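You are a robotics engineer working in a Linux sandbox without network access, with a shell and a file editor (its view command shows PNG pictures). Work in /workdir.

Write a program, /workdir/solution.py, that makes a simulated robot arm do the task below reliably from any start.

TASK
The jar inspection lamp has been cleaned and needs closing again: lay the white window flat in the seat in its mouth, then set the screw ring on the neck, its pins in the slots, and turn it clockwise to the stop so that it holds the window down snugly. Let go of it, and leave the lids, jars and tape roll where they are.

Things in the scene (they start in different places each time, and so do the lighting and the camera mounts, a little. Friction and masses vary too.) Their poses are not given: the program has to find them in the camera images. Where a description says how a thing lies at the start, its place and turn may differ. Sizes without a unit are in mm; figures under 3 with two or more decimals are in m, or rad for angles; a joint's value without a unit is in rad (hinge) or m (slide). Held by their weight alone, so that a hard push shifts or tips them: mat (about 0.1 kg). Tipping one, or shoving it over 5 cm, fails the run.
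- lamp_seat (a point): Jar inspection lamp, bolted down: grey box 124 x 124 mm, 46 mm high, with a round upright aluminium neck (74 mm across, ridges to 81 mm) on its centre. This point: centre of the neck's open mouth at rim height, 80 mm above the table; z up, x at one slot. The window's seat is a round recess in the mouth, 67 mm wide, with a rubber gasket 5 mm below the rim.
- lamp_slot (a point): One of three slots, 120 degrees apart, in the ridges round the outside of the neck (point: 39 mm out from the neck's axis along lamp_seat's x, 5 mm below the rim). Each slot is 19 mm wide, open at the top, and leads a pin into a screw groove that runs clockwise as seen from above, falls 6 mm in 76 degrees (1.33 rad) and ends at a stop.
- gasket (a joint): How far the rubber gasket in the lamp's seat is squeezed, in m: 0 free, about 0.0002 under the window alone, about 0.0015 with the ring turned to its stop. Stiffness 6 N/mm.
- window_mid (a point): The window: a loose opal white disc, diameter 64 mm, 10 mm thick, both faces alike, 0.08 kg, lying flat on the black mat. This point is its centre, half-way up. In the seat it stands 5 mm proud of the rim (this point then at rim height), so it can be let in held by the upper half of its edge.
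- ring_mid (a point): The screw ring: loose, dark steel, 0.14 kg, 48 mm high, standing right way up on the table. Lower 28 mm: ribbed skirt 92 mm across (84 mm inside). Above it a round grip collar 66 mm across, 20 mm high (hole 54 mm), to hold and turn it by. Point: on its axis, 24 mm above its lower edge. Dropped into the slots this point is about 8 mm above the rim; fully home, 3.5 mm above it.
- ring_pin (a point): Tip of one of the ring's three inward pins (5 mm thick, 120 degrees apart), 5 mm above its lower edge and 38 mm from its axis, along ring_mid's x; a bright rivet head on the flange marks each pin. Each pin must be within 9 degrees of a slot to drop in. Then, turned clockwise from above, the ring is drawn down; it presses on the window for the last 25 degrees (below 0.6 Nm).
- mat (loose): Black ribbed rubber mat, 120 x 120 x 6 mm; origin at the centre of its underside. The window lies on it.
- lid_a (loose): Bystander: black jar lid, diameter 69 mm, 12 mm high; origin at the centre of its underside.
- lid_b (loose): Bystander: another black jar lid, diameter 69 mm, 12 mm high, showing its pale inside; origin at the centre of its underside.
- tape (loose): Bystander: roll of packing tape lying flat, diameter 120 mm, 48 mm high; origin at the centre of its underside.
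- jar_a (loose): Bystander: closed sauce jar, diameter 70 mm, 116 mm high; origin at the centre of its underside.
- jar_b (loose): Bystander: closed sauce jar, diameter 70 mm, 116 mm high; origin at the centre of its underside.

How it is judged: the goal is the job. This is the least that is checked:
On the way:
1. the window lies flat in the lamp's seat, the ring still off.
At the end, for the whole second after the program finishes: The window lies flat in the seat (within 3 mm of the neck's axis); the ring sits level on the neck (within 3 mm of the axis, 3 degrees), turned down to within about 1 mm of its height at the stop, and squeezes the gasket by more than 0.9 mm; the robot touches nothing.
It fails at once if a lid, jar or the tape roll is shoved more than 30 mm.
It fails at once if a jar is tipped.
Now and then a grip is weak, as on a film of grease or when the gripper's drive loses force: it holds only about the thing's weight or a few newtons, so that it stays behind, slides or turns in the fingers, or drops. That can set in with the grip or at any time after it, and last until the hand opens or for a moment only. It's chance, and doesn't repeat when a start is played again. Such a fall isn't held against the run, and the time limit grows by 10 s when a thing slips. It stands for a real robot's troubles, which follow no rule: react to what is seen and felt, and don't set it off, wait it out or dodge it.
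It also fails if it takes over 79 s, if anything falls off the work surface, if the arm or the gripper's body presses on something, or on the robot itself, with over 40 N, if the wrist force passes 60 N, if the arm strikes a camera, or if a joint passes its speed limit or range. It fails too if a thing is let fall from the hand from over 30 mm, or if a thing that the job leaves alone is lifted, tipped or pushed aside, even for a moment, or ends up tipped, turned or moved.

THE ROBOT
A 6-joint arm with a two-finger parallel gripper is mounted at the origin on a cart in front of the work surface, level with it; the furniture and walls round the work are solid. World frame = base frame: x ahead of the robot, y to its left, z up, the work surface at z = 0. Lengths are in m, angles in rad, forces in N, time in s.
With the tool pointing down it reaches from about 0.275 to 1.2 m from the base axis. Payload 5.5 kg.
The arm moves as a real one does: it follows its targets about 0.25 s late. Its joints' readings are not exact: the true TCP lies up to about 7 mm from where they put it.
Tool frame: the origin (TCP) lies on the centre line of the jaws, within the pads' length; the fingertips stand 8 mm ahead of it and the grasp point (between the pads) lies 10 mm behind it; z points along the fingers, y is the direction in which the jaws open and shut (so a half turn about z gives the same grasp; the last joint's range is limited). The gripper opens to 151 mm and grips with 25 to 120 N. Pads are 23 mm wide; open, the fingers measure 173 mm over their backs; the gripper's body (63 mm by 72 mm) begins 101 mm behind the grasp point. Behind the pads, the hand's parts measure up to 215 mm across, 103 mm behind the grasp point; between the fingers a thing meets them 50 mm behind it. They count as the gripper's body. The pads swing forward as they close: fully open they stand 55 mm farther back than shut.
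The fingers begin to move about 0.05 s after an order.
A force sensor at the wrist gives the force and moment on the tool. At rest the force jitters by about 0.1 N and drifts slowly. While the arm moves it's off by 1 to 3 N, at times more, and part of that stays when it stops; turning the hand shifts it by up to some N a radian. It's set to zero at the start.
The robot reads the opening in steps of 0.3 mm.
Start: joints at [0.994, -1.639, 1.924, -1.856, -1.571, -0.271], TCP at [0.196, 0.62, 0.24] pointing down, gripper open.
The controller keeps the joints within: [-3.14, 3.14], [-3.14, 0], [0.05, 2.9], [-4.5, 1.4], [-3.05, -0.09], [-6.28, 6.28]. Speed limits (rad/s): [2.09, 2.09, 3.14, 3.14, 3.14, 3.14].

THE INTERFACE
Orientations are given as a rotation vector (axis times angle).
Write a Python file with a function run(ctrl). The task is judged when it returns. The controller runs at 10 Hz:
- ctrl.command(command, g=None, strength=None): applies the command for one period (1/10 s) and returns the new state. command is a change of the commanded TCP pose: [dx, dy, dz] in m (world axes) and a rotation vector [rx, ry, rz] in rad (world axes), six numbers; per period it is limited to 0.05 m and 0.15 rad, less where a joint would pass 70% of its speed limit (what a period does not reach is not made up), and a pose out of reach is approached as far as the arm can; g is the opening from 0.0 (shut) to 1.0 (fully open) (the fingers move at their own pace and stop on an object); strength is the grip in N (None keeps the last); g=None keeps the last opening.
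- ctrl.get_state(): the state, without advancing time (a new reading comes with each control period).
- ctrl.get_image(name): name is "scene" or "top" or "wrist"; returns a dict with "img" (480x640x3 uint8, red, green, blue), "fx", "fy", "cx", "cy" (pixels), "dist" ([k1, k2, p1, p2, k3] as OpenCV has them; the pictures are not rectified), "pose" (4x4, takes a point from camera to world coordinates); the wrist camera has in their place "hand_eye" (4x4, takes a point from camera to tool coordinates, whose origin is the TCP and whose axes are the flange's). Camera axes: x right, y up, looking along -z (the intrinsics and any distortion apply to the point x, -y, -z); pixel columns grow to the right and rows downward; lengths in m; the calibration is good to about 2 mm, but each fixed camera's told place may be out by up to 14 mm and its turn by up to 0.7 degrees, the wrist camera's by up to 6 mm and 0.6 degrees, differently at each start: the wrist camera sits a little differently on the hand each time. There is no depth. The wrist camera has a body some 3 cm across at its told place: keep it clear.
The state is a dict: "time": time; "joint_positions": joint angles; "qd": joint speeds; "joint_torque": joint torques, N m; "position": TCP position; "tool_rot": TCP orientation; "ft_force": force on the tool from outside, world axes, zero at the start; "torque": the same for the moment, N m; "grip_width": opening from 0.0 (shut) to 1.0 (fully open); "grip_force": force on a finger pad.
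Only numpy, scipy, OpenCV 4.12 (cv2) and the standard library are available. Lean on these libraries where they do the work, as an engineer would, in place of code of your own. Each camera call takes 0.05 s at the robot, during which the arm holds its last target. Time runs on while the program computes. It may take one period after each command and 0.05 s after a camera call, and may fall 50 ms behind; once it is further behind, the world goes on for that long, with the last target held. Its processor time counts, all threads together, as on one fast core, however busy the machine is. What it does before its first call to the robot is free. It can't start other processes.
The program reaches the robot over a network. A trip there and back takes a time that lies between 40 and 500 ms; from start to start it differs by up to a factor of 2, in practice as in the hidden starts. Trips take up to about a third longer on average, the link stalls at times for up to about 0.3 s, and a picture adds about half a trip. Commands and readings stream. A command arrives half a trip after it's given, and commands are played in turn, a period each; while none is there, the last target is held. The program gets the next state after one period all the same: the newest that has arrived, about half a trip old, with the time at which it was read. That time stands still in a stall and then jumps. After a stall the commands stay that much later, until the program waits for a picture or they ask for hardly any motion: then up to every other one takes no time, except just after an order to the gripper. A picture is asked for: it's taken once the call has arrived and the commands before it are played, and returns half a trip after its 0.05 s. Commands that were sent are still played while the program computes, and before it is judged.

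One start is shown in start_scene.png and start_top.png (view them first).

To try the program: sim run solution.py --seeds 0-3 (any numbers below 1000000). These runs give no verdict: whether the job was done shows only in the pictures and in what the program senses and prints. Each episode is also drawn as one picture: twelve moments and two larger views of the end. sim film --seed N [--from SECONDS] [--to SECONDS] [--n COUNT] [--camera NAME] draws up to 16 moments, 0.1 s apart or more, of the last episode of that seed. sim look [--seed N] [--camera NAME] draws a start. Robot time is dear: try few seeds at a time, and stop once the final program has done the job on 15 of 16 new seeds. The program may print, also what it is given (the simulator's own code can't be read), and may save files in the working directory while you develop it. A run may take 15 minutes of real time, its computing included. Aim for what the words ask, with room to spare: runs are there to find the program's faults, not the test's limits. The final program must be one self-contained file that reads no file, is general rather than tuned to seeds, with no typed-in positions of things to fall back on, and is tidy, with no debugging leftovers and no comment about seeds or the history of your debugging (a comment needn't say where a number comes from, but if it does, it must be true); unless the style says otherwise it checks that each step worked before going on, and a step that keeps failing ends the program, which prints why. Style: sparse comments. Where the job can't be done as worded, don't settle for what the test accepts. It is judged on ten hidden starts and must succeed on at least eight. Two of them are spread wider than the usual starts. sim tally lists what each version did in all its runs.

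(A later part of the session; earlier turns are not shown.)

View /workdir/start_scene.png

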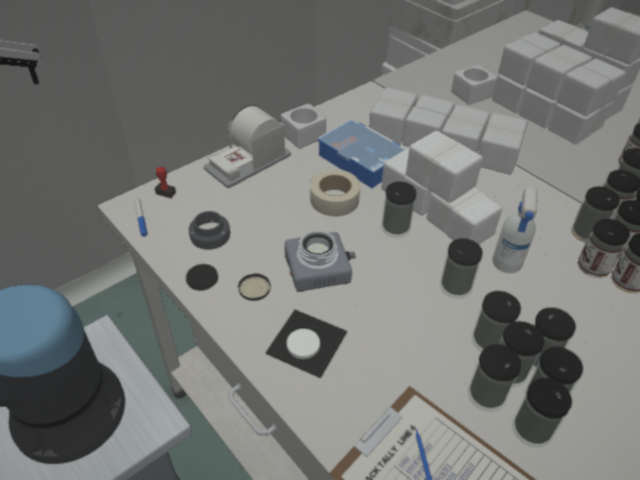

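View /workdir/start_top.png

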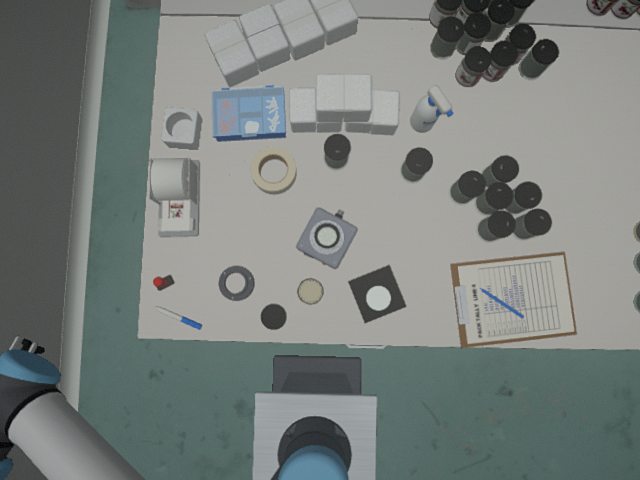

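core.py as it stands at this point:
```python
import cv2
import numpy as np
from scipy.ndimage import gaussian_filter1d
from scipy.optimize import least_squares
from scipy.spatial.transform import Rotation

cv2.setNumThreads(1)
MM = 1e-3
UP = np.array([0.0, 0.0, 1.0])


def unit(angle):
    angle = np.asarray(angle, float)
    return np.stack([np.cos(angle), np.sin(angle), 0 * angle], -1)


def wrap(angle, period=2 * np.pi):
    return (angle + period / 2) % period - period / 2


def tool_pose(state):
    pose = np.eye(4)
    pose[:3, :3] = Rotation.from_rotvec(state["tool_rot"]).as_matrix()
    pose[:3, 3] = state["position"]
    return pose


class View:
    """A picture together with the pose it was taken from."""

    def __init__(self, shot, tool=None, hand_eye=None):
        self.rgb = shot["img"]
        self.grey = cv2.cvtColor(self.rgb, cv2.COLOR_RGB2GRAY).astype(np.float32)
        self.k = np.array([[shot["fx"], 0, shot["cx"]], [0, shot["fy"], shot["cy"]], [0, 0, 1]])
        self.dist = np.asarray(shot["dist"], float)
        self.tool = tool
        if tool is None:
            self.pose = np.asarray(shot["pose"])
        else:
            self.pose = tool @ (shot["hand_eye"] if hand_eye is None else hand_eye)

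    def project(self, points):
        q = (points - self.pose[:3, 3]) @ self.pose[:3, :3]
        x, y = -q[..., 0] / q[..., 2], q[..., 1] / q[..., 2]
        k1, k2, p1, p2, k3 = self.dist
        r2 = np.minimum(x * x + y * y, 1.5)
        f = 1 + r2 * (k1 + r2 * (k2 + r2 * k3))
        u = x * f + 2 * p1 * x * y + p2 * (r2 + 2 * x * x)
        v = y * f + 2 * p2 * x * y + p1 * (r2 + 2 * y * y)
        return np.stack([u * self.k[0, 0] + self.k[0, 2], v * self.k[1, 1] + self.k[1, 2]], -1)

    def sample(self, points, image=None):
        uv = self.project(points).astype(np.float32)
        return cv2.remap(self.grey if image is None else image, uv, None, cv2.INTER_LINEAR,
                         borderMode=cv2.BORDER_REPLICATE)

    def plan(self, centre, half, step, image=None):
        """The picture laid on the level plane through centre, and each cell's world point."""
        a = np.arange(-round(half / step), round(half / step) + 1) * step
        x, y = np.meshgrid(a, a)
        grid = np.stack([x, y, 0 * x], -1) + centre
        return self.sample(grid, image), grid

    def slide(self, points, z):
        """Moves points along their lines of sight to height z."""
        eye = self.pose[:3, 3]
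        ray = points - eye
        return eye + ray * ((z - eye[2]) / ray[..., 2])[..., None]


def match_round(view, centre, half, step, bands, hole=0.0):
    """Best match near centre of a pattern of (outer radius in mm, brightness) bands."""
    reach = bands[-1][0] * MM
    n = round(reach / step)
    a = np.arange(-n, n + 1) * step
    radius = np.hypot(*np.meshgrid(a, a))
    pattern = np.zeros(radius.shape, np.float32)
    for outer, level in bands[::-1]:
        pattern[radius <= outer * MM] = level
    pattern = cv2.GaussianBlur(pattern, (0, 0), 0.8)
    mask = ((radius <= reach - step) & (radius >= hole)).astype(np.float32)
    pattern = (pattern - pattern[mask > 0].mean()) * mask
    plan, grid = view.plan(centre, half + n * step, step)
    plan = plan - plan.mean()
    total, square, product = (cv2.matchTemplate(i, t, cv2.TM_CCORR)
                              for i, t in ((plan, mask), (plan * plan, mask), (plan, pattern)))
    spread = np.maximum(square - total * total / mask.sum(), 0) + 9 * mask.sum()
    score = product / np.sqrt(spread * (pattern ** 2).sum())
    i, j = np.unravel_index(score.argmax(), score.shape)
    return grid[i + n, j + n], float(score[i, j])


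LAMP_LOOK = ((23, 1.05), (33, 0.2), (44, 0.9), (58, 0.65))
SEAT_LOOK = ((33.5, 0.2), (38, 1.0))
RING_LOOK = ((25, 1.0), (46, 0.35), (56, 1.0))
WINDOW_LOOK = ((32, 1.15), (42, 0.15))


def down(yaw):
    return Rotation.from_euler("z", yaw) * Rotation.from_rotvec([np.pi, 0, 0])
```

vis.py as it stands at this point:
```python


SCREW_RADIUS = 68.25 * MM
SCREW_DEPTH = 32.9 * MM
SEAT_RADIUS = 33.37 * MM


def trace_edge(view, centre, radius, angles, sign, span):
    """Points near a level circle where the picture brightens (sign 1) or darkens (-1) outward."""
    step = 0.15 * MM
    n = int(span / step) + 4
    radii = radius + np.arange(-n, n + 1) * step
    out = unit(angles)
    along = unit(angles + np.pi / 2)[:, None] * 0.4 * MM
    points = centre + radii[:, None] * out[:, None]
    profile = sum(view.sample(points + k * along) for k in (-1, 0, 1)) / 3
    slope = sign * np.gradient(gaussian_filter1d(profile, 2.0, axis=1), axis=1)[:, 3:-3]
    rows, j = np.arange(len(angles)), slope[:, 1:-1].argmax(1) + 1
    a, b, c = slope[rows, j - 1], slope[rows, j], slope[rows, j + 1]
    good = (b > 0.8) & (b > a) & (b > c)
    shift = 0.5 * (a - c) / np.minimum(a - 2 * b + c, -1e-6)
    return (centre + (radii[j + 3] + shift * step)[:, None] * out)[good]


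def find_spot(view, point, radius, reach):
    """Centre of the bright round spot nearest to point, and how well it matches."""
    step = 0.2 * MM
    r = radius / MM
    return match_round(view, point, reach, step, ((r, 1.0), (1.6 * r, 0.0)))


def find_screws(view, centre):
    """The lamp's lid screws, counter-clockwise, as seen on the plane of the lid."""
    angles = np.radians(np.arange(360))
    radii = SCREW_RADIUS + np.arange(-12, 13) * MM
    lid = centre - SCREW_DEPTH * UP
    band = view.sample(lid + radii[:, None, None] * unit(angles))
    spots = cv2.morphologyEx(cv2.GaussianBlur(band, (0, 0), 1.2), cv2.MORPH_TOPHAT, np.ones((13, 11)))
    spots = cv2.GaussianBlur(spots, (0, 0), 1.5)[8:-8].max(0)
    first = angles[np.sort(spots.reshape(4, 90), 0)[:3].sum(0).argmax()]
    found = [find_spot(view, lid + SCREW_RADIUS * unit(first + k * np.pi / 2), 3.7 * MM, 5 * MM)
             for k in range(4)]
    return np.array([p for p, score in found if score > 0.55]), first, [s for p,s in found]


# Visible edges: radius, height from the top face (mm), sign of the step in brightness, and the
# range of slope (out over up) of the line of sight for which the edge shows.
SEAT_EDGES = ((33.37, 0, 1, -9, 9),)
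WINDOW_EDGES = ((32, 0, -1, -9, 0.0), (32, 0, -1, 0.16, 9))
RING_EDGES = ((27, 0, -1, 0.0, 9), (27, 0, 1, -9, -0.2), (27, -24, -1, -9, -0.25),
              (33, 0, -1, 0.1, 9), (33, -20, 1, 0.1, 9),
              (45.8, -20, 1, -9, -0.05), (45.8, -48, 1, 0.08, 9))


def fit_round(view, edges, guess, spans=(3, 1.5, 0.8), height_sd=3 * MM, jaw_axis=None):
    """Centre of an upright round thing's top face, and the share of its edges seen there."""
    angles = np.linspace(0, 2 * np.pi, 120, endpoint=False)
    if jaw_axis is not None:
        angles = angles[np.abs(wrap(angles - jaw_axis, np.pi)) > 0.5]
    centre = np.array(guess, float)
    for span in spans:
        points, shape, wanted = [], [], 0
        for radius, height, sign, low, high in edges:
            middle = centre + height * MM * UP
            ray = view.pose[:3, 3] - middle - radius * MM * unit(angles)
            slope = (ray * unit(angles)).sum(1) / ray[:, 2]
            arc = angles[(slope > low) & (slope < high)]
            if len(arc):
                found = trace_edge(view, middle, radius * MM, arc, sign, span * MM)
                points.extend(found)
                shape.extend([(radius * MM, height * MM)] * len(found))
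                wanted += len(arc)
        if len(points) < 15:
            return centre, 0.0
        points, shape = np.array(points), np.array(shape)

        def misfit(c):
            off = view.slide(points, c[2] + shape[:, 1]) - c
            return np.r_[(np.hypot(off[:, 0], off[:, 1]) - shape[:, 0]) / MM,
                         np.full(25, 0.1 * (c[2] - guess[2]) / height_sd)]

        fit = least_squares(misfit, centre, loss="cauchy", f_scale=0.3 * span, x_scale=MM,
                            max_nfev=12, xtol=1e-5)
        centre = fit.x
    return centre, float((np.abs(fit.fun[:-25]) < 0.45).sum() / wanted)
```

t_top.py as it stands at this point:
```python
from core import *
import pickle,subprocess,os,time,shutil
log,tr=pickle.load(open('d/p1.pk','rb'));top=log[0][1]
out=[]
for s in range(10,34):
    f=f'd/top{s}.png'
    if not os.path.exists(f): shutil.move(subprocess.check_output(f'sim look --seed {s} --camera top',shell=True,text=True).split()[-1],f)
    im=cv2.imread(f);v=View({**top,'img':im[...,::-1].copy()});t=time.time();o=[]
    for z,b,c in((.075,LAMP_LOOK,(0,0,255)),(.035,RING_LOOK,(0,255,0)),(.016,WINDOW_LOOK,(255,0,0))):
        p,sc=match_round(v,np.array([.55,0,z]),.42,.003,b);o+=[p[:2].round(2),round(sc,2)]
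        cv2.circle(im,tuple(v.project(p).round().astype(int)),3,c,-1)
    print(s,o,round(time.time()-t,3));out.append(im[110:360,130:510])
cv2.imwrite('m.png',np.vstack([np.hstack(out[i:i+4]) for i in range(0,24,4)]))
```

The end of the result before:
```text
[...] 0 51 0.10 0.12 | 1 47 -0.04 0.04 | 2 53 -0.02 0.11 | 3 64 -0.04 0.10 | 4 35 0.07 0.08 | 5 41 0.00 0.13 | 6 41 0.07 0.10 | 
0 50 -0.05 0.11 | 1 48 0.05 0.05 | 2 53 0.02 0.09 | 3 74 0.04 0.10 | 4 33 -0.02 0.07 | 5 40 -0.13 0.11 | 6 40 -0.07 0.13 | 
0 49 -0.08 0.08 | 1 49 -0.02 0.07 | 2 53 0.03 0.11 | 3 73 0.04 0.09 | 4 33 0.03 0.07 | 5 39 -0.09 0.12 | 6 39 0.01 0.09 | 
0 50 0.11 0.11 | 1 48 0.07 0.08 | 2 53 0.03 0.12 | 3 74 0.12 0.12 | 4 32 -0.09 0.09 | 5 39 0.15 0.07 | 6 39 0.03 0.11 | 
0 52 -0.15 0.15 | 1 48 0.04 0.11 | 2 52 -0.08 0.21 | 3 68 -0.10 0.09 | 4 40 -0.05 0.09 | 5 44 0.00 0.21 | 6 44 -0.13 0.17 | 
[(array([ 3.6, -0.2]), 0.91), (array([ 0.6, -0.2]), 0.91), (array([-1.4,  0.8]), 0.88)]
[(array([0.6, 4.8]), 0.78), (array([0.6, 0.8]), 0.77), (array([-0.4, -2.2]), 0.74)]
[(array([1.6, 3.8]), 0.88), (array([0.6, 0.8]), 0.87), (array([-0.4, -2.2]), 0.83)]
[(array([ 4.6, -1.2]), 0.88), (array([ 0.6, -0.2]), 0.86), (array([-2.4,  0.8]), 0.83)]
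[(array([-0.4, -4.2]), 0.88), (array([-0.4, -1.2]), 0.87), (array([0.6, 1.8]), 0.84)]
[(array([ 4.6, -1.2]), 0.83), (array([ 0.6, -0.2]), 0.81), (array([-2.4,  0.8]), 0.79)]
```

```bash
cd /workdir; cat > solution.py <<'E'
"""Closes the jar inspection lamp: window into the seat, ring onto the neck, turn to the stop."""
import cv2
import numpy as np
from scipy.ndimage import gaussian_filter1d
from scipy.optimize import least_squares
from scipy.spatial.transform import Rotation

cv2.setNumThreads(1)

MM = 1e-3
DEG = np.pi / 180
UP = np.array([0.0, 0.0, 1.0])

FULL_OPENING = 151 * MM
FINGER_LINK = 79.3 * MM

RIM_HEIGHT = 80 * MM
SEAT_RADIUS = 33.37 * MM
SCREW_RADIUS = 68.25 * MM
SCREW_DEPTH = 32.9 * MM
THIRD = 120 * DEG
FULL_TURN = 76 * DEG
PITCH = 6 * MM / FULL_TURN

# Heights of top faces above the rim.
WINDOW_SEATED = 4.8 * MM
RING_IN_SLOTS = 32 * MM
RING_HOME = 27.5 * MM

# Round patterns: bands of (outer radius in mm, brightness).
LAMP_LOOK = ((23, 1.05), (33, 0.2), (44, 0.9), (58, 0.65))
SEAT_LOOK = ((33.5, 0.2), (38, 1.0))
RING_LOOK = ((25, 1.0), (46, 0.35), (56, 1.0))
WINDOW_LOOK = ((32, 1.15), (42, 0.15))

# Circular edges: radius and height from the top face (mm), sign of the outward step in
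# brightness, and the range of slope (out over up) of the line of sight for which it shows.
SEAT_EDGES = ((SEAT_RADIUS / MM, 0, 1, -9, 9),)
WINDOW_EDGES = ((32, 0, -1, -9, 0.0), (32, 0, -1, 0.16, 9))
RING_EDGES = ((27.2, 0, -1, 0.0, 9), (27.25, 0, 1, -9, -0.2), (27.5, -24, -1, -9, -0.25),
              (32.5, 0, -1, 0.1, 9), (32.5, -20, 1, 0.1, 9),
              (45.85, -21, 1, -9, -0.05), (46.2, -45, 1, 0.08, 9))


class Failure(Exception):
    """The job cannot go on."""


class Setback(Exception):
    """A step went wrong, but may be tried again."""


def unit(angle):
    angle = np.asarray(angle, float)
    return np.stack([np.cos(angle), np.sin(angle), 0 * angle], -1)


def wrap(angle, period=2 * np.pi):
    return (angle + period / 2) % period - period / 2


def bearing(vector):
    return np.arctan2(vector[..., 1], vector[..., 0])


def level(vector):
    return vector * [1, 1, 0]


def apart(a, b):
    return float(np.linalg.norm(level(a - b)))


def turned(vector, angle):
    return Rotation.from_rotvec(angle * UP).apply(vector)


def tool_pose(state):
    pose = np.eye(4)
    pose[:3, :3] = Rotation.from_rotvec(state["tool_rot"]).as_matrix()
    pose[:3, 3] = state["position"]
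    return pose


# ---------------------------------------------------------------- vision

class View:
    """A picture and the pose it was taken from."""

    def __init__(self, shot, tool=None, hand_eye=None):
        self.rgb = shot["img"]
        self.grey = cv2.cvtColor(self.rgb, cv2.COLOR_RGB2GRAY).astype(np.float32)
        self.focal = np.array([shot["fx"], shot["fy"]])
        self.middle = np.array([shot["cx"], shot["cy"]])
        self.dist = shot["dist"]
        self.tool = tool
        if tool is None:
            self.pose = np.asarray(shot["pose"])
        else:
            self.hand_eye = np.asarray(shot["hand_eye"] if hand_eye is None else hand_eye)
            self.pose = tool @ self.hand_eye

    def to_camera(self, points):
        return (points - self.pose[:3, 3]) @ self.pose[:3, :3]

    def to_world(self, points):
        return points @ self.pose[:3, :3].T + self.pose[:3, 3]

    def project(self, points):
        q = self.to_camera(points)
        x, y = -q[..., 0] / q[..., 2], q[..., 1] / q[..., 2]
        k1, k2, p1, p2, k3 = self.dist
        r2 = np.minimum(x * x + y * y, 1.5)
        f = 1 + r2 * (k1 + r2 * (k2 + r2 * k3))
        u = x * f + 2 * p1 * x * y + p2 * (r2 + 2 * x * x)
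        v = y * f + 2 * p2 * x * y + p1 * (r2 + 2 * y * y)
        return np.stack([u, v], -1) * self.focal + self.middle

    def sample(self, points, image=None):
        return cv2.remap(self.grey if image is None else image, self.project(points).astype(np.float32),
                         None, cv2.INTER_LINEAR, borderMode=cv2.BORDER_REPLICATE)

    def plan(self, centre, half, step, image=None):
        """The picture laid on the level plane through centre, and each cell's world point."""
        a = np.arange(-round(half / step), round(half / step) + 1) * step
        x, y = np.meshgrid(a, a)
        grid = np.stack([x, y, 0 * x], -1) + centre
        return self.sample(grid, image), grid

    def slide(self, points, z):
        """Moves points along their lines of sight to height z."""
        eye = self.pose[:3, 3]
        ray = points - eye
        return eye + ray * ((z - eye[2]) / ray[..., 2])[..., None]


def match_round(view, centre, half, step, bands, hole=0.0, image=None):
    """Best place within half of centre for a round pattern, and its correlation."""
    reach = bands[-1][0] * MM
    n = round(reach / step)
    a = np.arange(-n, n + 1) * step
    radius = np.hypot(*np.meshgrid(a, a))
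    pattern = np.zeros(radius.shape, np.float32)
    for outer, brightness in bands[::-1]:
        pattern[radius <= outer * MM] = brightness
    pattern = cv2.GaussianBlur(pattern, (0, 0), 0.8)
    mask = ((radius <= reach - step) & (radius >= hole)).astype(np.float32)
    pattern = (pattern - pattern[mask > 0].mean()) * mask
    plan, grid = view.plan(centre, half + n * step, step, image)
    plan = plan - plan.mean()
    total, square, product = (cv2.matchTemplate(i, t, cv2.TM_CCORR)
                              for i, t in ((plan, mask), (plan * plan, mask), (plan, pattern)))
    # The added variance keeps blank areas from matching.
    spread = np.maximum(square - total * total / mask.sum(), 0) + 9 * mask.sum()
    score = product / np.sqrt(spread * (pattern ** 2).sum())
    i, j = np.unravel_index(score.argmax(), score.shape)
    return grid[i + n, j + n].copy(), float(score[i, j])


def trace_edge(view, centre, radius, angles, sign, span):
    """Points near a level circle where the picture brightens (sign 1) or darkens (-1) outward."""
    step = 0.15 * MM
    n = int(span / step) + 4
    radii = radius + np.arange(-n, n + 1) * step
    out = unit(angles)
    along = unit(angles + np.pi / 2)[:, None] * 0.4 * MM
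    points = centre + radii[:, None] * out[:, None]
    profile = sum(view.sample(points + k * along) for k in (-1, 0, 1)) / 3
    slope = sign * np.gradient(gaussian_filter1d(profile, 2.0, axis=1), axis=1)[:, 3:-3]
    rows, j = np.arange(len(angles)), slope[:, 1:-1].argmax(1) + 1
    a, b, c = slope[rows, j - 1], slope[rows, j], slope[rows, j + 1]
    good = (b > 0.8) & (b > a) & (b > c)
    shift = 0.5 * (a - c) / np.minimum(a - 2 * b + c, -1e-6)
    return (centre + (radii[j + 3] + shift * step)[:, None] * out)[good]


def fit_round(view, edges, guess, spans=(3, 1.5, 0.8), height_sd=3 * MM, jaw_axis=None):
    """Centre of an upright round thing's top face, and the share of its edges seen to fit."""
    angles = np.linspace(0, 2 * np.pi, 120, endpoint=False)
    if jaw_axis is not None:
        angles = angles[np.abs(wrap(angles - jaw_axis, np.pi)) > 0.5]
    centre = np.array(guess, float)
    for span in spans:
        points, shape, wanted = [], [], 0
        for radius, height, sign, low, high in edges:
            middle = centre + height * MM * UP
            ray = view.pose[:3, 3] - middle - radius * MM * unit(angles)
            slope = (ray * unit(angles)).sum(1) / ray[:, 2]
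            arc = angles[(slope > low) & (slope < high)]
            if len(arc):
                found = trace_edge(view, middle, radius * MM, arc, sign, span * MM)
                points.extend(found)
                shape.extend([(radius * MM, height * MM)] * len(found))
                wanted += len(arc)
        if len(points) < 15:
            return centre, 0.0
        points, shape = np.array(points), np.array(shape)

        def misfit(c):
            off = view.slide(points, c[2] + shape[:, 1]) - c
            return np.r_[(np.hypot(off[:, 0], off[:, 1]) - shape[:, 0]) / MM,
                         np.full(25, 0.1 * (c[2] - guess[2]) / height_sd)]

        fit = least_squares(misfit, centre, loss="cauchy", f_scale=0.3 * span, x_scale=MM,
                            max_nfev=12, xtol=1e-5)
        centre = fit.x
    return centre, float((np.abs(fit.fun[:-25]) < 0.45).sum() / wanted)


def screw_points(seat, angle):
    return seat - SCREW_DEPTH * UP + SCREW_RADIUS * unit(angle + np.arange(4) * np.pi / 2)


def screw_angle(view, seat):
    """Bearing of one of the four screws in the lamp's lid."""
    angles = np.arange(360) * DEG
    radii = SCREW_RADIUS + np.arange(-12, 13) * MM
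    band = view.sample(seat - SCREW_DEPTH * UP + radii[:, None, None] * unit(angles))
    spots = cv2.morphologyEx(cv2.GaussianBlur(band, (0, 0), 1.2), cv2.MORPH_TOPHAT, np.ones((13, 11)))
    spots = cv2.GaussianBlur(spots, (0, 0), 1.5)[8:-8].max(0)
    return angles[np.sort(spots.reshape(4, 90), 0)[:3].sum(0).argmax()]


def find_screws(view, seat, angle, reach):
    """Which screws show within reach of where they are expected, and where."""
    found = [match_round(view, point, reach, 0.2 * MM, ((3.7, 1.0), (6, 0.0)))
             for point in screw_points(seat, angle)]
    seen = np.array([score > 0.55 for _, score in found])
    return seen, np.array([point for point, _ in found])[seen]


def calibrate(views, guess):
    """The lamp's seat, a screw's bearing and the camera's true mount, from views at several yaws."""
    sights, angle = [], None
    for view in views:
        seat, score = match_round(view, guess, 40 * MM, MM, SEAT_LOOK, hole=28 * MM)
        seat, share = fit_round(view, SEAT_EDGES, seat, height_sd=10 * MM)
        if angle is None:
            angle = screw_angle(view, seat)
        seen, screws = find_screws(view, seat, angle, 4 * MM)
        if score < 0.6 or share < 0.5 or seen.sum() < 2:
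            raise Setback("the lamp's mouth does not show clearly")
        rim = trace_edge(view, seat, SEAT_RADIUS, np.arange(0, 360, 4) * DEG, 1, MM)
        sights.append((view, seen, view.to_camera(screws), view.to_camera(rim)))
    told = views[0].hand_eye

    def mount(x):
        hand_eye = told.copy()
        hand_eye[:3, :3] = Rotation.from_rotvec(x[4:7]).as_matrix() @ told[:3, :3]
        hand_eye[:2, 3] += x[7:9]
        return hand_eye

    def misfit(x):
        errors = [x[4:7] / 0.06, x[7:9] / 0.04, x[9:11] / 0.03]
        tilt = Rotation.from_rotvec([x[9], x[10], 0]).as_matrix()
        model = x[:3] + screw_points(np.zeros(3), x[3]) @ tilt.T
        for view, seen, screws, rim in sights:
            view.pose = view.tool @ mount(x)
            off = view.slide(view.to_world(screws), model[seen, 2]) - model[seen]
            errors.append(off[:, :2].ravel() / MM)
            off = view.slide(view.to_world(rim), x[2]) - x[:3]
            errors.append(0.3 * (np.hypot(off[:, 0], off[:, 1]) - SEAT_RADIUS) / MM)
        return np.concatenate(errors)

    fit = least_squares(misfit, np.r_[seat, angle, np.zeros(7)], loss="soft_l1", f_scale=0.2,
                        x_scale=MM, max_nfev=30)
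    if np.sqrt(np.mean(misfit(fit.x) ** 2)) > 0.25:
        raise Setback("the views of the lamp disagree")
    print("DBG cal", fit.x * 1e3, np.sqrt(np.mean(fit.fun ** 2)), [s[1].sum() for s in sights])
    return fit.x[:3], fit.x[3], mount(fit.x)


def find_slot(views, seat, screw):
    """Bearing of a slot: a dark gap in the ridges, square to one side of the box."""
    angles = np.arange(360) * DEG
    circle = seat - 2 * MM * UP + np.array([38.2, 39.2])[:, None, None] * MM * unit(angles)
    band = sum(view.sample(circle).mean(0) for view in views).reshape(3, 120).mean(0)

    def gap(angle):
        off = np.abs(wrap(angles[:120] - angle, THIRD))
        return band[(off > 16 * DEG) & (off < 36 * DEG)].mean() - band[off < 12 * DEG].mean()

    sides = screw + np.pi / 4 + np.arange(4) * np.pi / 2
    print("DBG slot", np.degrees(sides) % 120, np.array([gap(s) for s in sides]), np.argmax([gap(a) for a in angles[:120]]))
    return max(sides, key=gap)


def find_pin(view, top):
    """Bearing of a pin of the ring, from the rivet heads; None if none shows."""
    angles = np.arange(720) * DEG / 2
    radii = np.array([38.5, 39.5, 40.5]) * MM
    band = view.sample(top - 19.5 * MM * UP + radii[:, None, None] * unit(angles)).mean(0)
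    band = gaussian_filter1d(band, 2.5, mode="wrap")
    spots = band - np.maximum(np.roll(band, 14), np.roll(band, -14))
    facing = np.cos(angles - bearing(view.pose[:3, 3] - top)) > -0.3
    spots = (np.maximum(spots, 0) * facing).reshape(3, 240).sum(0)
    return angles[spots.argmax()] if spots.max() > 12 else None


def find_window(view, guess, half, **fit):
    """Top centre of the window near guess, and the share of its edge seen."""
    blue = view.rgb[..., 2].astype(np.float32)
    near = view.plan(guess, half + 45 * MM, 4 * MM, blue)[0]
    whiter = np.maximum(blue, 0.85 * np.percentile(near, 99))
    fits = []
    for image in (whiter, view.grey):
        centre, _ = match_round(view, guess, half, max(MM, half / 80), WINDOW_LOOK, image=image)
        fits.append(fit_round(view, WINDOW_EDGES, centre, **fit))
        if fits[-1][1] > 0.8:
            break
    return max(fits, key=lambda f: f[1])


def find_ring(view, guess, half, **fit):
    """Top centre of the ring near guess, and the share of its edges seen."""
    flange = guess - 20 * MM * UP
    centre, _ = match_round(view, flange, half, max(MM, half / 80), RING_LOOK)
    return fit_round(view, RING_EDGES, centre + 20 * MM * UP, **fit)


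class Survey:
    """Rough places of the parts, and of the clutter round them, from the overhead camera."""

    def __init__(self, view):
        self.view = view
        self.lamp = self.find("lamp", LAMP_LOOK, 75 * MM) + 5 * MM * UP
        self.ring = self.find("ring", RING_LOOK, 28 * MM) + 20 * MM * UP
        self.window = self.find("window", WINDOW_LOOK, 16 * MM)
        plan, self.grid = view.plan(self.lamp * [1, 1, 0.2], 0.5, 4 * MM, view.rgb)
        plan = cv2.blur(plan.astype(np.float32), (2, 2))
        table = np.median(plan[75:175, 50:150].reshape(-1, 3), 0)
        hue = plan / (plan.mean(2, keepdims=True) + 1) - table / table.mean()
        dark = plan.mean(2) < 0.8 * table.mean()
        self.clutter = (dark | (np.abs(hue).max(2) > 0.06)) & ~self.mat(dark)

    def find(self, name, look, z):
        place, score = match_round(self.view, np.array([0.6, 0, z]), 0.45, 3 * MM, look)
        if score < 0.65:
            raise Failure(f"the {name} is not to be seen from above")
        return place

    def mat(self, dark):
        off = self.grid - self.window
        covered = (dark | (np.hypot(off[..., 0], off[..., 1]) < 36 * MM)) & (np.abs(off).max(2) < 0.13)
        points, best = off[covered], (0, None, None)
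        for angle in np.arange(0, 90, 6) * DEG:
            axes = unit([angle, angle + np.pi / 2]).T
            bins = np.arange(-92, 93, 4) * MM
            cells = np.histogram2d(*(points @ axes).T, bins=(bins, bins))[0].astype(np.float32)
            fill = cv2.matchTemplate(cells, np.ones((30, 30), np.float32), cv2.TM_CCORR)
            if fill.max() > best[0]:
                best = fill.max(), axes, bins[15 + np.array(np.unravel_index(fill.argmax(), fill.shape))]
        return np.abs(off @ best[1] - best[2]).max(2) < 68 * MM

    def align(self, seat):
        """Shifts everything so that the lamp lies where the wrist camera puts it."""
        shift = seat - self.lamp
        self.lamp, self.ring, self.window, self.grid = (
            p + shift for p in (self.lamp, self.ring, self.window, self.grid))

    def clear_yaw(self, place, radius, near):
        """A yaw, close to near if there is a choice, that keeps the fingers away from clutter."""
        off = level(self.grid[self.clutter] - place)
        distance = np.linalg.norm(off, axis=1)
        keep = (distance > radius) & (distance < 0.15)
        off, weight = off[keep], np.exp(-(distance[keep] - 50 * MM) / (35 * MM))
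        yaws = np.arange(-110, 111, 5) * DEG
        across = off @ unit(yaws).T
        cost = weight @ np.exp(-(across / (35 * MM)) ** 2)
        return yaws[(cost + 1.5 * np.abs(yaws - near)).argmin()]


# ---------------------------------------------------------------- arm

class Arm:
    """The arm with its tool pointing down; place and yaw are the commanded pose."""

    def __init__(self, ctrl):
        self.ctrl = ctrl
        self.state = ctrl.get_state()
        self.place = np.array(self.state["position"])
        self.yaw = float(bearing(tool_pose(self.state)[:3, 0]))
        self.hand_eye = None
        self.reach = 8 * MM
        self.holding = None

    @property
    def opening(self):
        return self.state["grip_width"] * FULL_OPENING

    @property
    def load(self):
        return np.r_[self.state["ft_force"], self.state["torque"][2]]

    @property
    def read_yaw(self):
        return self.yaw + wrap(float(bearing(tool_pose(self.state)[:3, 0])) - self.yaw)

    def tips(self, opening):
        """How far the fingertips stand ahead of the TCP."""
        return self.reach - FINGER_LINK + np.sqrt(FINGER_LINK ** 2 - (opening / 2) ** 2)

    def step(self, shift=np.zeros(3), turn=0.0, opening=None, strength=None):
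        g = None if opening is None else opening / FULL_OPENING
        self.state = self.ctrl.command([*shift, 0.0, 0.0, turn], g, strength)
        self.place = self.place + shift
        self.yaw += turn
        if self.holding and self.opening < self.holding - 3 * MM:
            self.holding = None
            raise Setback("it slipped out of the fingers")

    def move(self, place, yaw=None, opening=None, speed=0.35):
        shift = place - self.place
        turn = 0.0 if yaw is None else yaw - self.yaw
        length = np.linalg.norm(shift)
        swing = abs(wrap(bearing(place) - bearing(self.place)))
        periods = max(length / (0.1 * speed), abs(turn) / 0.145, (abs(turn) + swing) / 0.18, swing / 0.1)
        ramp = int(np.clip(np.ceil(2 * periods), 1, 4))
        profile = np.convolve(np.ones(max(1, int(np.ceil(periods)))), np.ones(ramp))
        for k, share in enumerate(profile / profile.sum()):
            self.step(shift * share, turn * share, opening if k == 0 else None)

    def settle(self, tolerance=0.3 * MM):
        for _ in range(25):
            self.step()
            if (np.linalg.norm(self.state["position"] - self.place) < tolerance
                    and abs(self.read_yaw - self.yaw) < 12 * tolerance):
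                return
        self.place, self.yaw = np.array(self.state["position"]), self.read_yaw

    def rise(self, z):
        if z > self.place[2]:
            self.move(level(self.place) + z * UP, speed=0.25)

    def look(self):
        self.settle()
        shot = self.ctrl.get_image("wrist")
        self.state = self.ctrl.get_state()
        return View(shot, tool_pose(self.state), self.hand_eye)

    def feel_down(self, lowest, lead=1.3 * MM, press=3.5):
        """Lowers the tool until it meets something and backs off; returns that height, or None.

        The arm is stiff and its readings are late, so the target is never more than lead
        below the last height reported free.
        """
        free = self.load
        for _ in range(150):
            z = self.state["position"][2]
            force = (self.load - free)[:3]
            if force[2] > press or np.linalg.norm(force) > 3 * press:
                print("DBG touch", z * 1e3, force, self.state["time"])
                self.step((z + 0.3 * MM - self.place[2]) * UP)
                return z
            if z < lowest + 0.1 * MM:
                break
            self.step(np.clip(max(z - lead, lowest) - self.place[2], -lead / 3, 0) * UP)
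        return None

    def set_opening(self, opening):
        self.holding = None
        self.step(opening=opening)
        for _ in range(25):
            if abs(self.opening - opening) < 2 * MM:
                return
            self.step()

    def grip(self, width, strength):
        self.step(opening=width - 8 * MM, strength=strength)
        steady = 0
        for _ in range(20):
            before, then = self.opening, self.state["time"]
            self.step()
            if self.state["time"] > then and self.opening < width + 3 * MM:
                steady = steady + 1 if abs(self.opening - before) < 0.2 * MM else 0
            if steady >= 2:
                break
        print("DBG grip", self.opening * 1e3, self.state["grip_force"], self.load, self.state["time"])
        if abs(self.opening - width) > 3 * MM:
            raise Setback("the fingers did not close on it")
        self.holding = width


# ---------------------------------------------------------------- the job

class Job:
    def __init__(self, ctrl):
        self.arm = Arm(ctrl)
        self.survey = Survey(View(ctrl.get_image("top")))
        self.seat = self.screw = self.slot = None
        self.tips_known = False
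        self.last_seen = None

    def say(self, text):
        print(f"{self.arm.state['time']:5.1f} s  {text}")

    def retry(self, name, attempt, tries):
        for _ in range(tries):
            try:
                if attempt():
                    self.say(f"{name}: done")
                    return
            except Setback as why:
                self.say(f"{name}: {why}")
        raise Failure(f"{name} did not work in {tries} tries")

    def above_rim(self, height):
        return self.seat + height * UP

    def go_over(self, place, yaw, opening):
        """Moves the empty hand to place, over the lamp's height on the way."""
        arm = self.arm
        if apart(place, arm.place) > 30 * MM:
            safe = max(self.seat[2] + 45 * MM, arm.place[2])
            arm.rise(safe)
            arm.move(level(place) + max(safe, place[2]) * UP, yaw, opening)
        arm.move(place, yaw, opening, speed=0.25)

    def measure_lamp(self):
        arm, views = self.arm, []
        place = self.survey.lamp + 22 * MM * UP
        if apart(place, arm.place) > 30 * MM:
            arm.move(place + 50 * MM * UP, speed=0.42)
        for yaw in (arm.yaw, arm.yaw - np.copysign(2.5, arm.yaw)):
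            arm.move(place, yaw)
            views.append(arm.look())
        try:
            self.seat, self.screw, arm.hand_eye = calibrate(views, self.survey.lamp)
        except Setback:
            self.survey.align(match_round(views[0], self.survey.lamp, 50 * MM, MM, SEAT_LOOK, 28 * MM)[0])
            raise
        self.slot = find_slot(views, self.seat, self.screw)
        self.survey.align(self.seat)
        return True

    def seat_in(self, view):
        """The seat as this view shows it, which takes out the play in the arm's joints."""
        seen, screws = find_screws(view, self.seat, self.screw, 2 * MM)
        off = screws - screw_points(self.seat, self.screw)[seen]
        off = off[np.linalg.norm(off, axis=1) < 1.6 * MM]
        print("DBG screws", (off[:, :2] * 1e3).tolist())
        return self.seat + (np.median(off, 0) if len(off) else 0)

    def locate(self, name, find, guess, radius, heights):
        """Looks for a part close to guess, then more widely; ends with the hand just above it."""
        arm = self.arm
        for _ in range(3):
            on_lamp = apart(guess, self.seat) < 40 * MM
            yaw = arm.yaw if on_lamp else self.survey.clear_yaw(guess, radius, arm.yaw)
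            self.go_over(guess + 16 * MM * UP, yaw, 110 * MM)
            view = arm.look()
            top, share = find(view, guess, 30 * MM, height_sd=6 * MM)
            print("DBG locate", name, top * 1e3, (top - guess) * 1e3, (top - self.seat) * 1e3, share, yaw, arm.state["time"])
            if share > 0.5:
                return top, view
            guess = self.search(name, find, heights)
        raise Failure(f"the {name} cannot be measured where it lies")

    def search(self, name, find, heights):
        """Finds a part that is not where it should be, from high above."""
        arm = self.arm
        start = arm.place.copy()
        arm.rise(self.seat[2] + 60 * MM)
        for shift, yaw in (((0, 0), arm.yaw), ((-0.1, 0), 0.0), ((0, 0.2), 0.0), ((0, -0.2), 0.0)):
            place = np.array([max(start[0] + shift[0], 0.33), start[1] + shift[1], self.seat[2] + 0.14])
            arm.move(place, yaw, FULL_OPENING)
            view = arm.look()
            fits = [find(view, level(place) + (self.seat[2] - RIM_HEIGHT + h) * UP, 0.18, height_sd=20 * MM)
                    for h in heights]
            top, share = max(fits, key=lambda f: f[1])
            print("DBG search", [(f[0] * 1e3, f[1]) for f in fits])
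            if share > 0.5:
                return top
        raise Failure(f"the {name} is lost, or does not lie upright")

    def carry(self, top, clearance, yaw):
        """Takes the gripped part, its top face now at top, to the given height over the seat."""
        arm = self.arm
        hold = top - arm.place
        goal = self.above_rim(clearance)
        arm.rise(goal[2] - hold[2])
        hold = turned(hold, yaw - arm.yaw)
        arm.move(goal - hold, yaw, speed=0.3)
        return hold

    def place_window(self):
        arm = self.arm
        if self.last_seen is None:
            self.last_seen = self.search("window", find_window, (12 * MM, 85 * MM))
        guess, self.last_seen = self.last_seen, None
        top, view = self.locate("window", find_window, guess, 38 * MM, (12 * MM, 85 * MM))
        off = top - self.seat_in(view) if apart(top, self.seat) < 5 * MM else top - self.seat
        if np.linalg.norm(level(off)) < 2.2 * MM and abs(off[2] - WINDOW_SEATED) < 1.6 * MM:
            return True
        try:
            self.pick_window(top)
            self.insert_window(self.carry(top, 22 * MM, arm.yaw))
            self.last_seen = self.above_rim(WINDOW_SEATED)
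        finally:
            arm.set_opening(80 * MM)
        return False

    def pick_window(self, top):
        arm, opening = self.arm, 78 * MM
        arm.move(top + 16 * MM * UP, opening=opening)
        arm.set_opening(opening)
        if not self.tips_known:
            # Touching the mat tells where the fingertips are in the camera's reckoning.
            mat = top - 10 * MM * UP
            arm.move(mat + (arm.tips(opening) + 7 * MM) * UP)
            arm.settle()
            z = arm.feel_down(arm.place[2] - 15 * MM, lead=1.5 * MM)
            if z is None:
                raise Setback("the mat was not felt")
            arm.reach += z + 0.15 * MM - mat[2] - arm.tips(opening)
            self.tips_known = True
            print("DBG reach", arm.reach * 1e3)
        arm.move(top + (arm.tips(64 * MM) - 4.6 * MM) * UP)
        arm.settle(0.6 * MM)
        arm.grip(64 * MM, 45)

    def insert_window(self, hold):
        arm = self.arm
        arm.move(self.above_rim(16 * MM) - hold)
        for _ in range(5):
            view = arm.look()
            tcp = view.tool[:3, 3]
            top, share = fit_round(view, WINDOW_EDGES, tcp + hold, (2, 1.2, 0.8), MM, arm.yaw + np.pi / 2)
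            print("DBG held", hold * 1e3, (top - tcp) * 1e3, share, arm.state["time"])
            if share > 0.5:
                hold = top - tcp
            error = level(self.seat_in(view) - tcp - hold)
            arm.move(level(tcp + error) + (self.seat[2] + 12 * MM - hold[2]) * UP)
            if np.linalg.norm(error) > 1.2 * MM:
                continue
            arm.settle()
            home = self.seat[2] + WINDOW_SEATED - hold[2]
            z = arm.feel_down(home - 2 * MM)
            print("DBG home", home * 1e3)
            if z is None or z < home + 2.5 * MM:
                arm.step()
                return
            self.say("the window caught on the rim")
            arm.move(self.above_rim(16 * MM) - hold)
        raise Setback("it does not go into the seat")

    def close_ring(self):
        arm = self.arm
        if self.last_seen is None:
            self.last_seen = self.search("ring", find_ring, (48 * MM, 115 * MM))
        guess, self.last_seen = self.last_seen, None
        top, view = self.locate("ring", find_ring, guess, 56 * MM, (48 * MM, 115 * MM))
        pin = find_pin(view, top)
        if pin is None:
            self.last_seen = top
            arm.move(arm.place, arm.yaw - np.copysign(0.7, arm.yaw))
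            raise Setback("no rivet shows")
        done = wrap(self.slot - pin - 45 * DEG, THIRD) + 45 * DEG
        height = top[2] - self.seat[2]
        engaged = apart(top, self.seat) < 3 * MM and height < RING_IN_SLOTS + 3 * MM
        print("DBG ring", done / DEG, height * 1e3)
        if engaged and done > FULL_TURN - 3 * DEG and height < RING_HOME + 2 * MM:
            return True
        try:
            arm.move(top + 16 * MM * UP, opening=82 * MM)
            arm.move(top + (arm.tips(66 * MM) - 16 * MM) * UP)
            arm.set_opening(82 * MM)
            arm.settle(0.6 * MM)
            arm.grip(66 * MM, 60)
            if engaged:
                hold = top - arm.place
            else:
                hold = self.carry(top, 73 * MM, arm.yaw + wrap(self.slot - pin, THIRD))
                hold, done = self.insert_ring(hold), 0.0
            self.last_seen = self.above_rim(RING_HOME)
            self.screw_down(hold, done)
        finally:
            arm.set_opening(84 * MM)
        return False

    def insert_ring(self, hold):
        arm = self.arm
        for _ in range(7):
            view = arm.look()
            tcp = view.tool[:3, 3]
            top, share = fit_round(view, RING_EDGES, tcp + hold, jaw_axis=arm.yaw + np.pi / 2)
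            pin = find_pin(view, top)
            print("DBG held", hold * 1e3, (top - tcp) * 1e3, share, arm.state["time"])
            if share < 0.4 or pin is None:
                raise Setback("it has shifted in the fingers")
            twist = wrap(self.slot - pin, THIRD)
            seat = self.seat_in(view)
            low = top[2] - seat[2] < 53 * MM
            print("DBG err", (seat - top) * 1e3, twist / DEG)
            hold = turned(top - tcp, twist)
            arm.move(seat + (48.5 if low else 50) * MM * UP - hold, arm.yaw + twist, speed=0.1)
            if not low or apart(seat, top) > 0.6 * MM or abs(twist) > 3 * DEG:
                continue
            arm.settle()
            floor = seat[2] + RING_IN_SLOTS - hold[2]
            z = arm.feel_down(floor - 2 * MM)
            print("DBG floor", floor * 1e3)
            if z is None or z < floor + 2.5 * MM:
                arm.step(0.5 * MM * UP)
                return hold
            self.say("the ring caught on the neck")
            arm.move(seat + 51 * MM * UP - hold)
        raise Setback("it does not go into the slots")

    def screw_down(self, hold, done):
        """Follows the groove about the ring's axis, yielding to side loads, until the stop is felt."""
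        arm = self.arm
        arm.settle()
        free, start = arm.load, arm.yaw + done
        for _ in range(120):
            load = arm.load - free
            reached, asked = start - arm.read_yaw, start - arm.yaw
            print("DBG turn %.2f %.1f %.1f" % (arm.state["time"], asked / DEG, reached / DEG), load, arm.place * 1e3)
            if load[3] > 0.9 or reached > FULL_TURN + 8 * DEG or np.linalg.norm(load[:3]) > 35:
                break
            limit = max(min(reached + 16 * DEG, FULL_TURN - 4 * DEG), reached + 2.5 * DEG)
            turn = np.clip(limit - asked, 0, 3.5 * DEG)
            give = (load[:3] - np.clip(load[:3], -3, 3)) * 0.008 * MM
            sink = PITCH * turn if asked < FULL_TURN else 0.0
            after = turned(hold, -turn)
            arm.step(hold - after + give - sink * UP, -turn)
            hold = after
        arm.step(turn=arm.read_yaw - arm.yaw)
        for _ in range(5):
            arm.step()
            print("DBG after", (start - arm.read_yaw) / DEG, arm.load - free)

    def run(self):
        self.retry("measuring the lamp", self.measure_lamp, 3)
        self.last_seen = self.survey.window
        self.retry("seating the window", self.place_window, 6)
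        self.last_seen = self.survey.ring
        self.retry("closing the ring", self.close_ring, 7)


def run(ctrl):
    try:
        Job(ctrl).run()
    except Failure as why:
        print("Stopped:", why)
E
cat > dbg_tail.py <<'E'


import pickle as _pk
_run = run
def run(ctrl):
    np.set_printoptions(precision=2, suppress=True, linewidth=200)
    rec = {"im": [], "st": []}
    name = [None]
    class C:
        def get_state(s): return ctrl.get_state()
        def command(s, *a):
            st = ctrl.command(*a); rec["st"].append((a, st)); return st
        def get_image(s, n):
            im = ctrl.get_image(n); rec["im"].append((n, im, ctrl.get_state()))
            if name[0] is None: name[0] = "d/r%d.pk" % (int(im["fx"] * 1e4) % 100000); print("DBG file", name[0])
            return im
    try: _run(C())
    finally: _pk.dump(rec, open(name[0], "wb"))
E
cat > show.py <<'E'
import sys,pickle,cv2,numpy as np
r=pickle.load(open(sys.argv[1],'rb'));I=[]
for n,im,s in r['im']:
    i=im['img'][...,::-1].copy();cv2.putText(i,'%.1f'%s['time'],(5,20),0,.7,(0,0,255),2);I.append(i)
if len(sys.argv)>2:I=[I[int(k)] for k in sys.argv[2:]]
while len(I)%3:I.append(I[0]*0)
cv2.imwrite('m.png',np.vstack([np.hstack(I[i:i+3]) for i in range(0,len(I),3)]))
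E
python3 - <<'E'
from solution import *
import pickle,time
top=pickle.load(open('d/p1.pk','rb'))[0][0][1];out=[]
for s in range(10,34):
    v=View({**top,'img':cv2.imread(f'd/top{s}.png')[...,::-1].copy()});t=time.time();S=Survey(v);t=time.time()-t
    im=cv2.cvtColor(S.clutter.astype('uint8')*255,cv2.COLOR_GRAY2BGR)
    for p,r in((S.window,.038),(S.ring,.056)):
        y=S.clear_yaw(p,r,-1.2);a,b=[tuple((((p+k*.07*unit(y+np.pi/2))-S.grid[0,0])[:2]/.004).astype(int)) for k in(-1,1)];cv2.line(im,a,b,(0,0,255),2)
    out.append(im)
print(t);cv2.imwrite('m.png',np.vstack([np.hstack(out[i:i+6]) for i in range(0,24,6)]))
log=pickle.load(open('d/p1.pk','rb'))[0]
V=[View(log[i][1],tool_pose(log[i][2])) for i in (6,7)];t=time.time()
r=calibrate(V,np.array([.563,.06,.08]));find_slot(V,r[0],r[1]);print(time.time()-t)
E
```

View /workdir/m.png

```text
0.09505558013916016
DBG cal [ 5.79215302e+02  4.37997395e+01  8.38669045e+01  1.32326000e+03
 -4.99835138e+00  3.04535002e+00 -4.84259790e-01  3.55471670e+00
  3.33671752e+00 -2.11684288e+00 -5.10452847e+00] 0.06117664510904726 [np.int64(4), np.int64(4)]
DBG slot [ 0.81721339 90.81721339 60.81721339 30.81721339] [-35.7164   22.36119 -51.38159  64.82187] 32
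0.125169038772583
```

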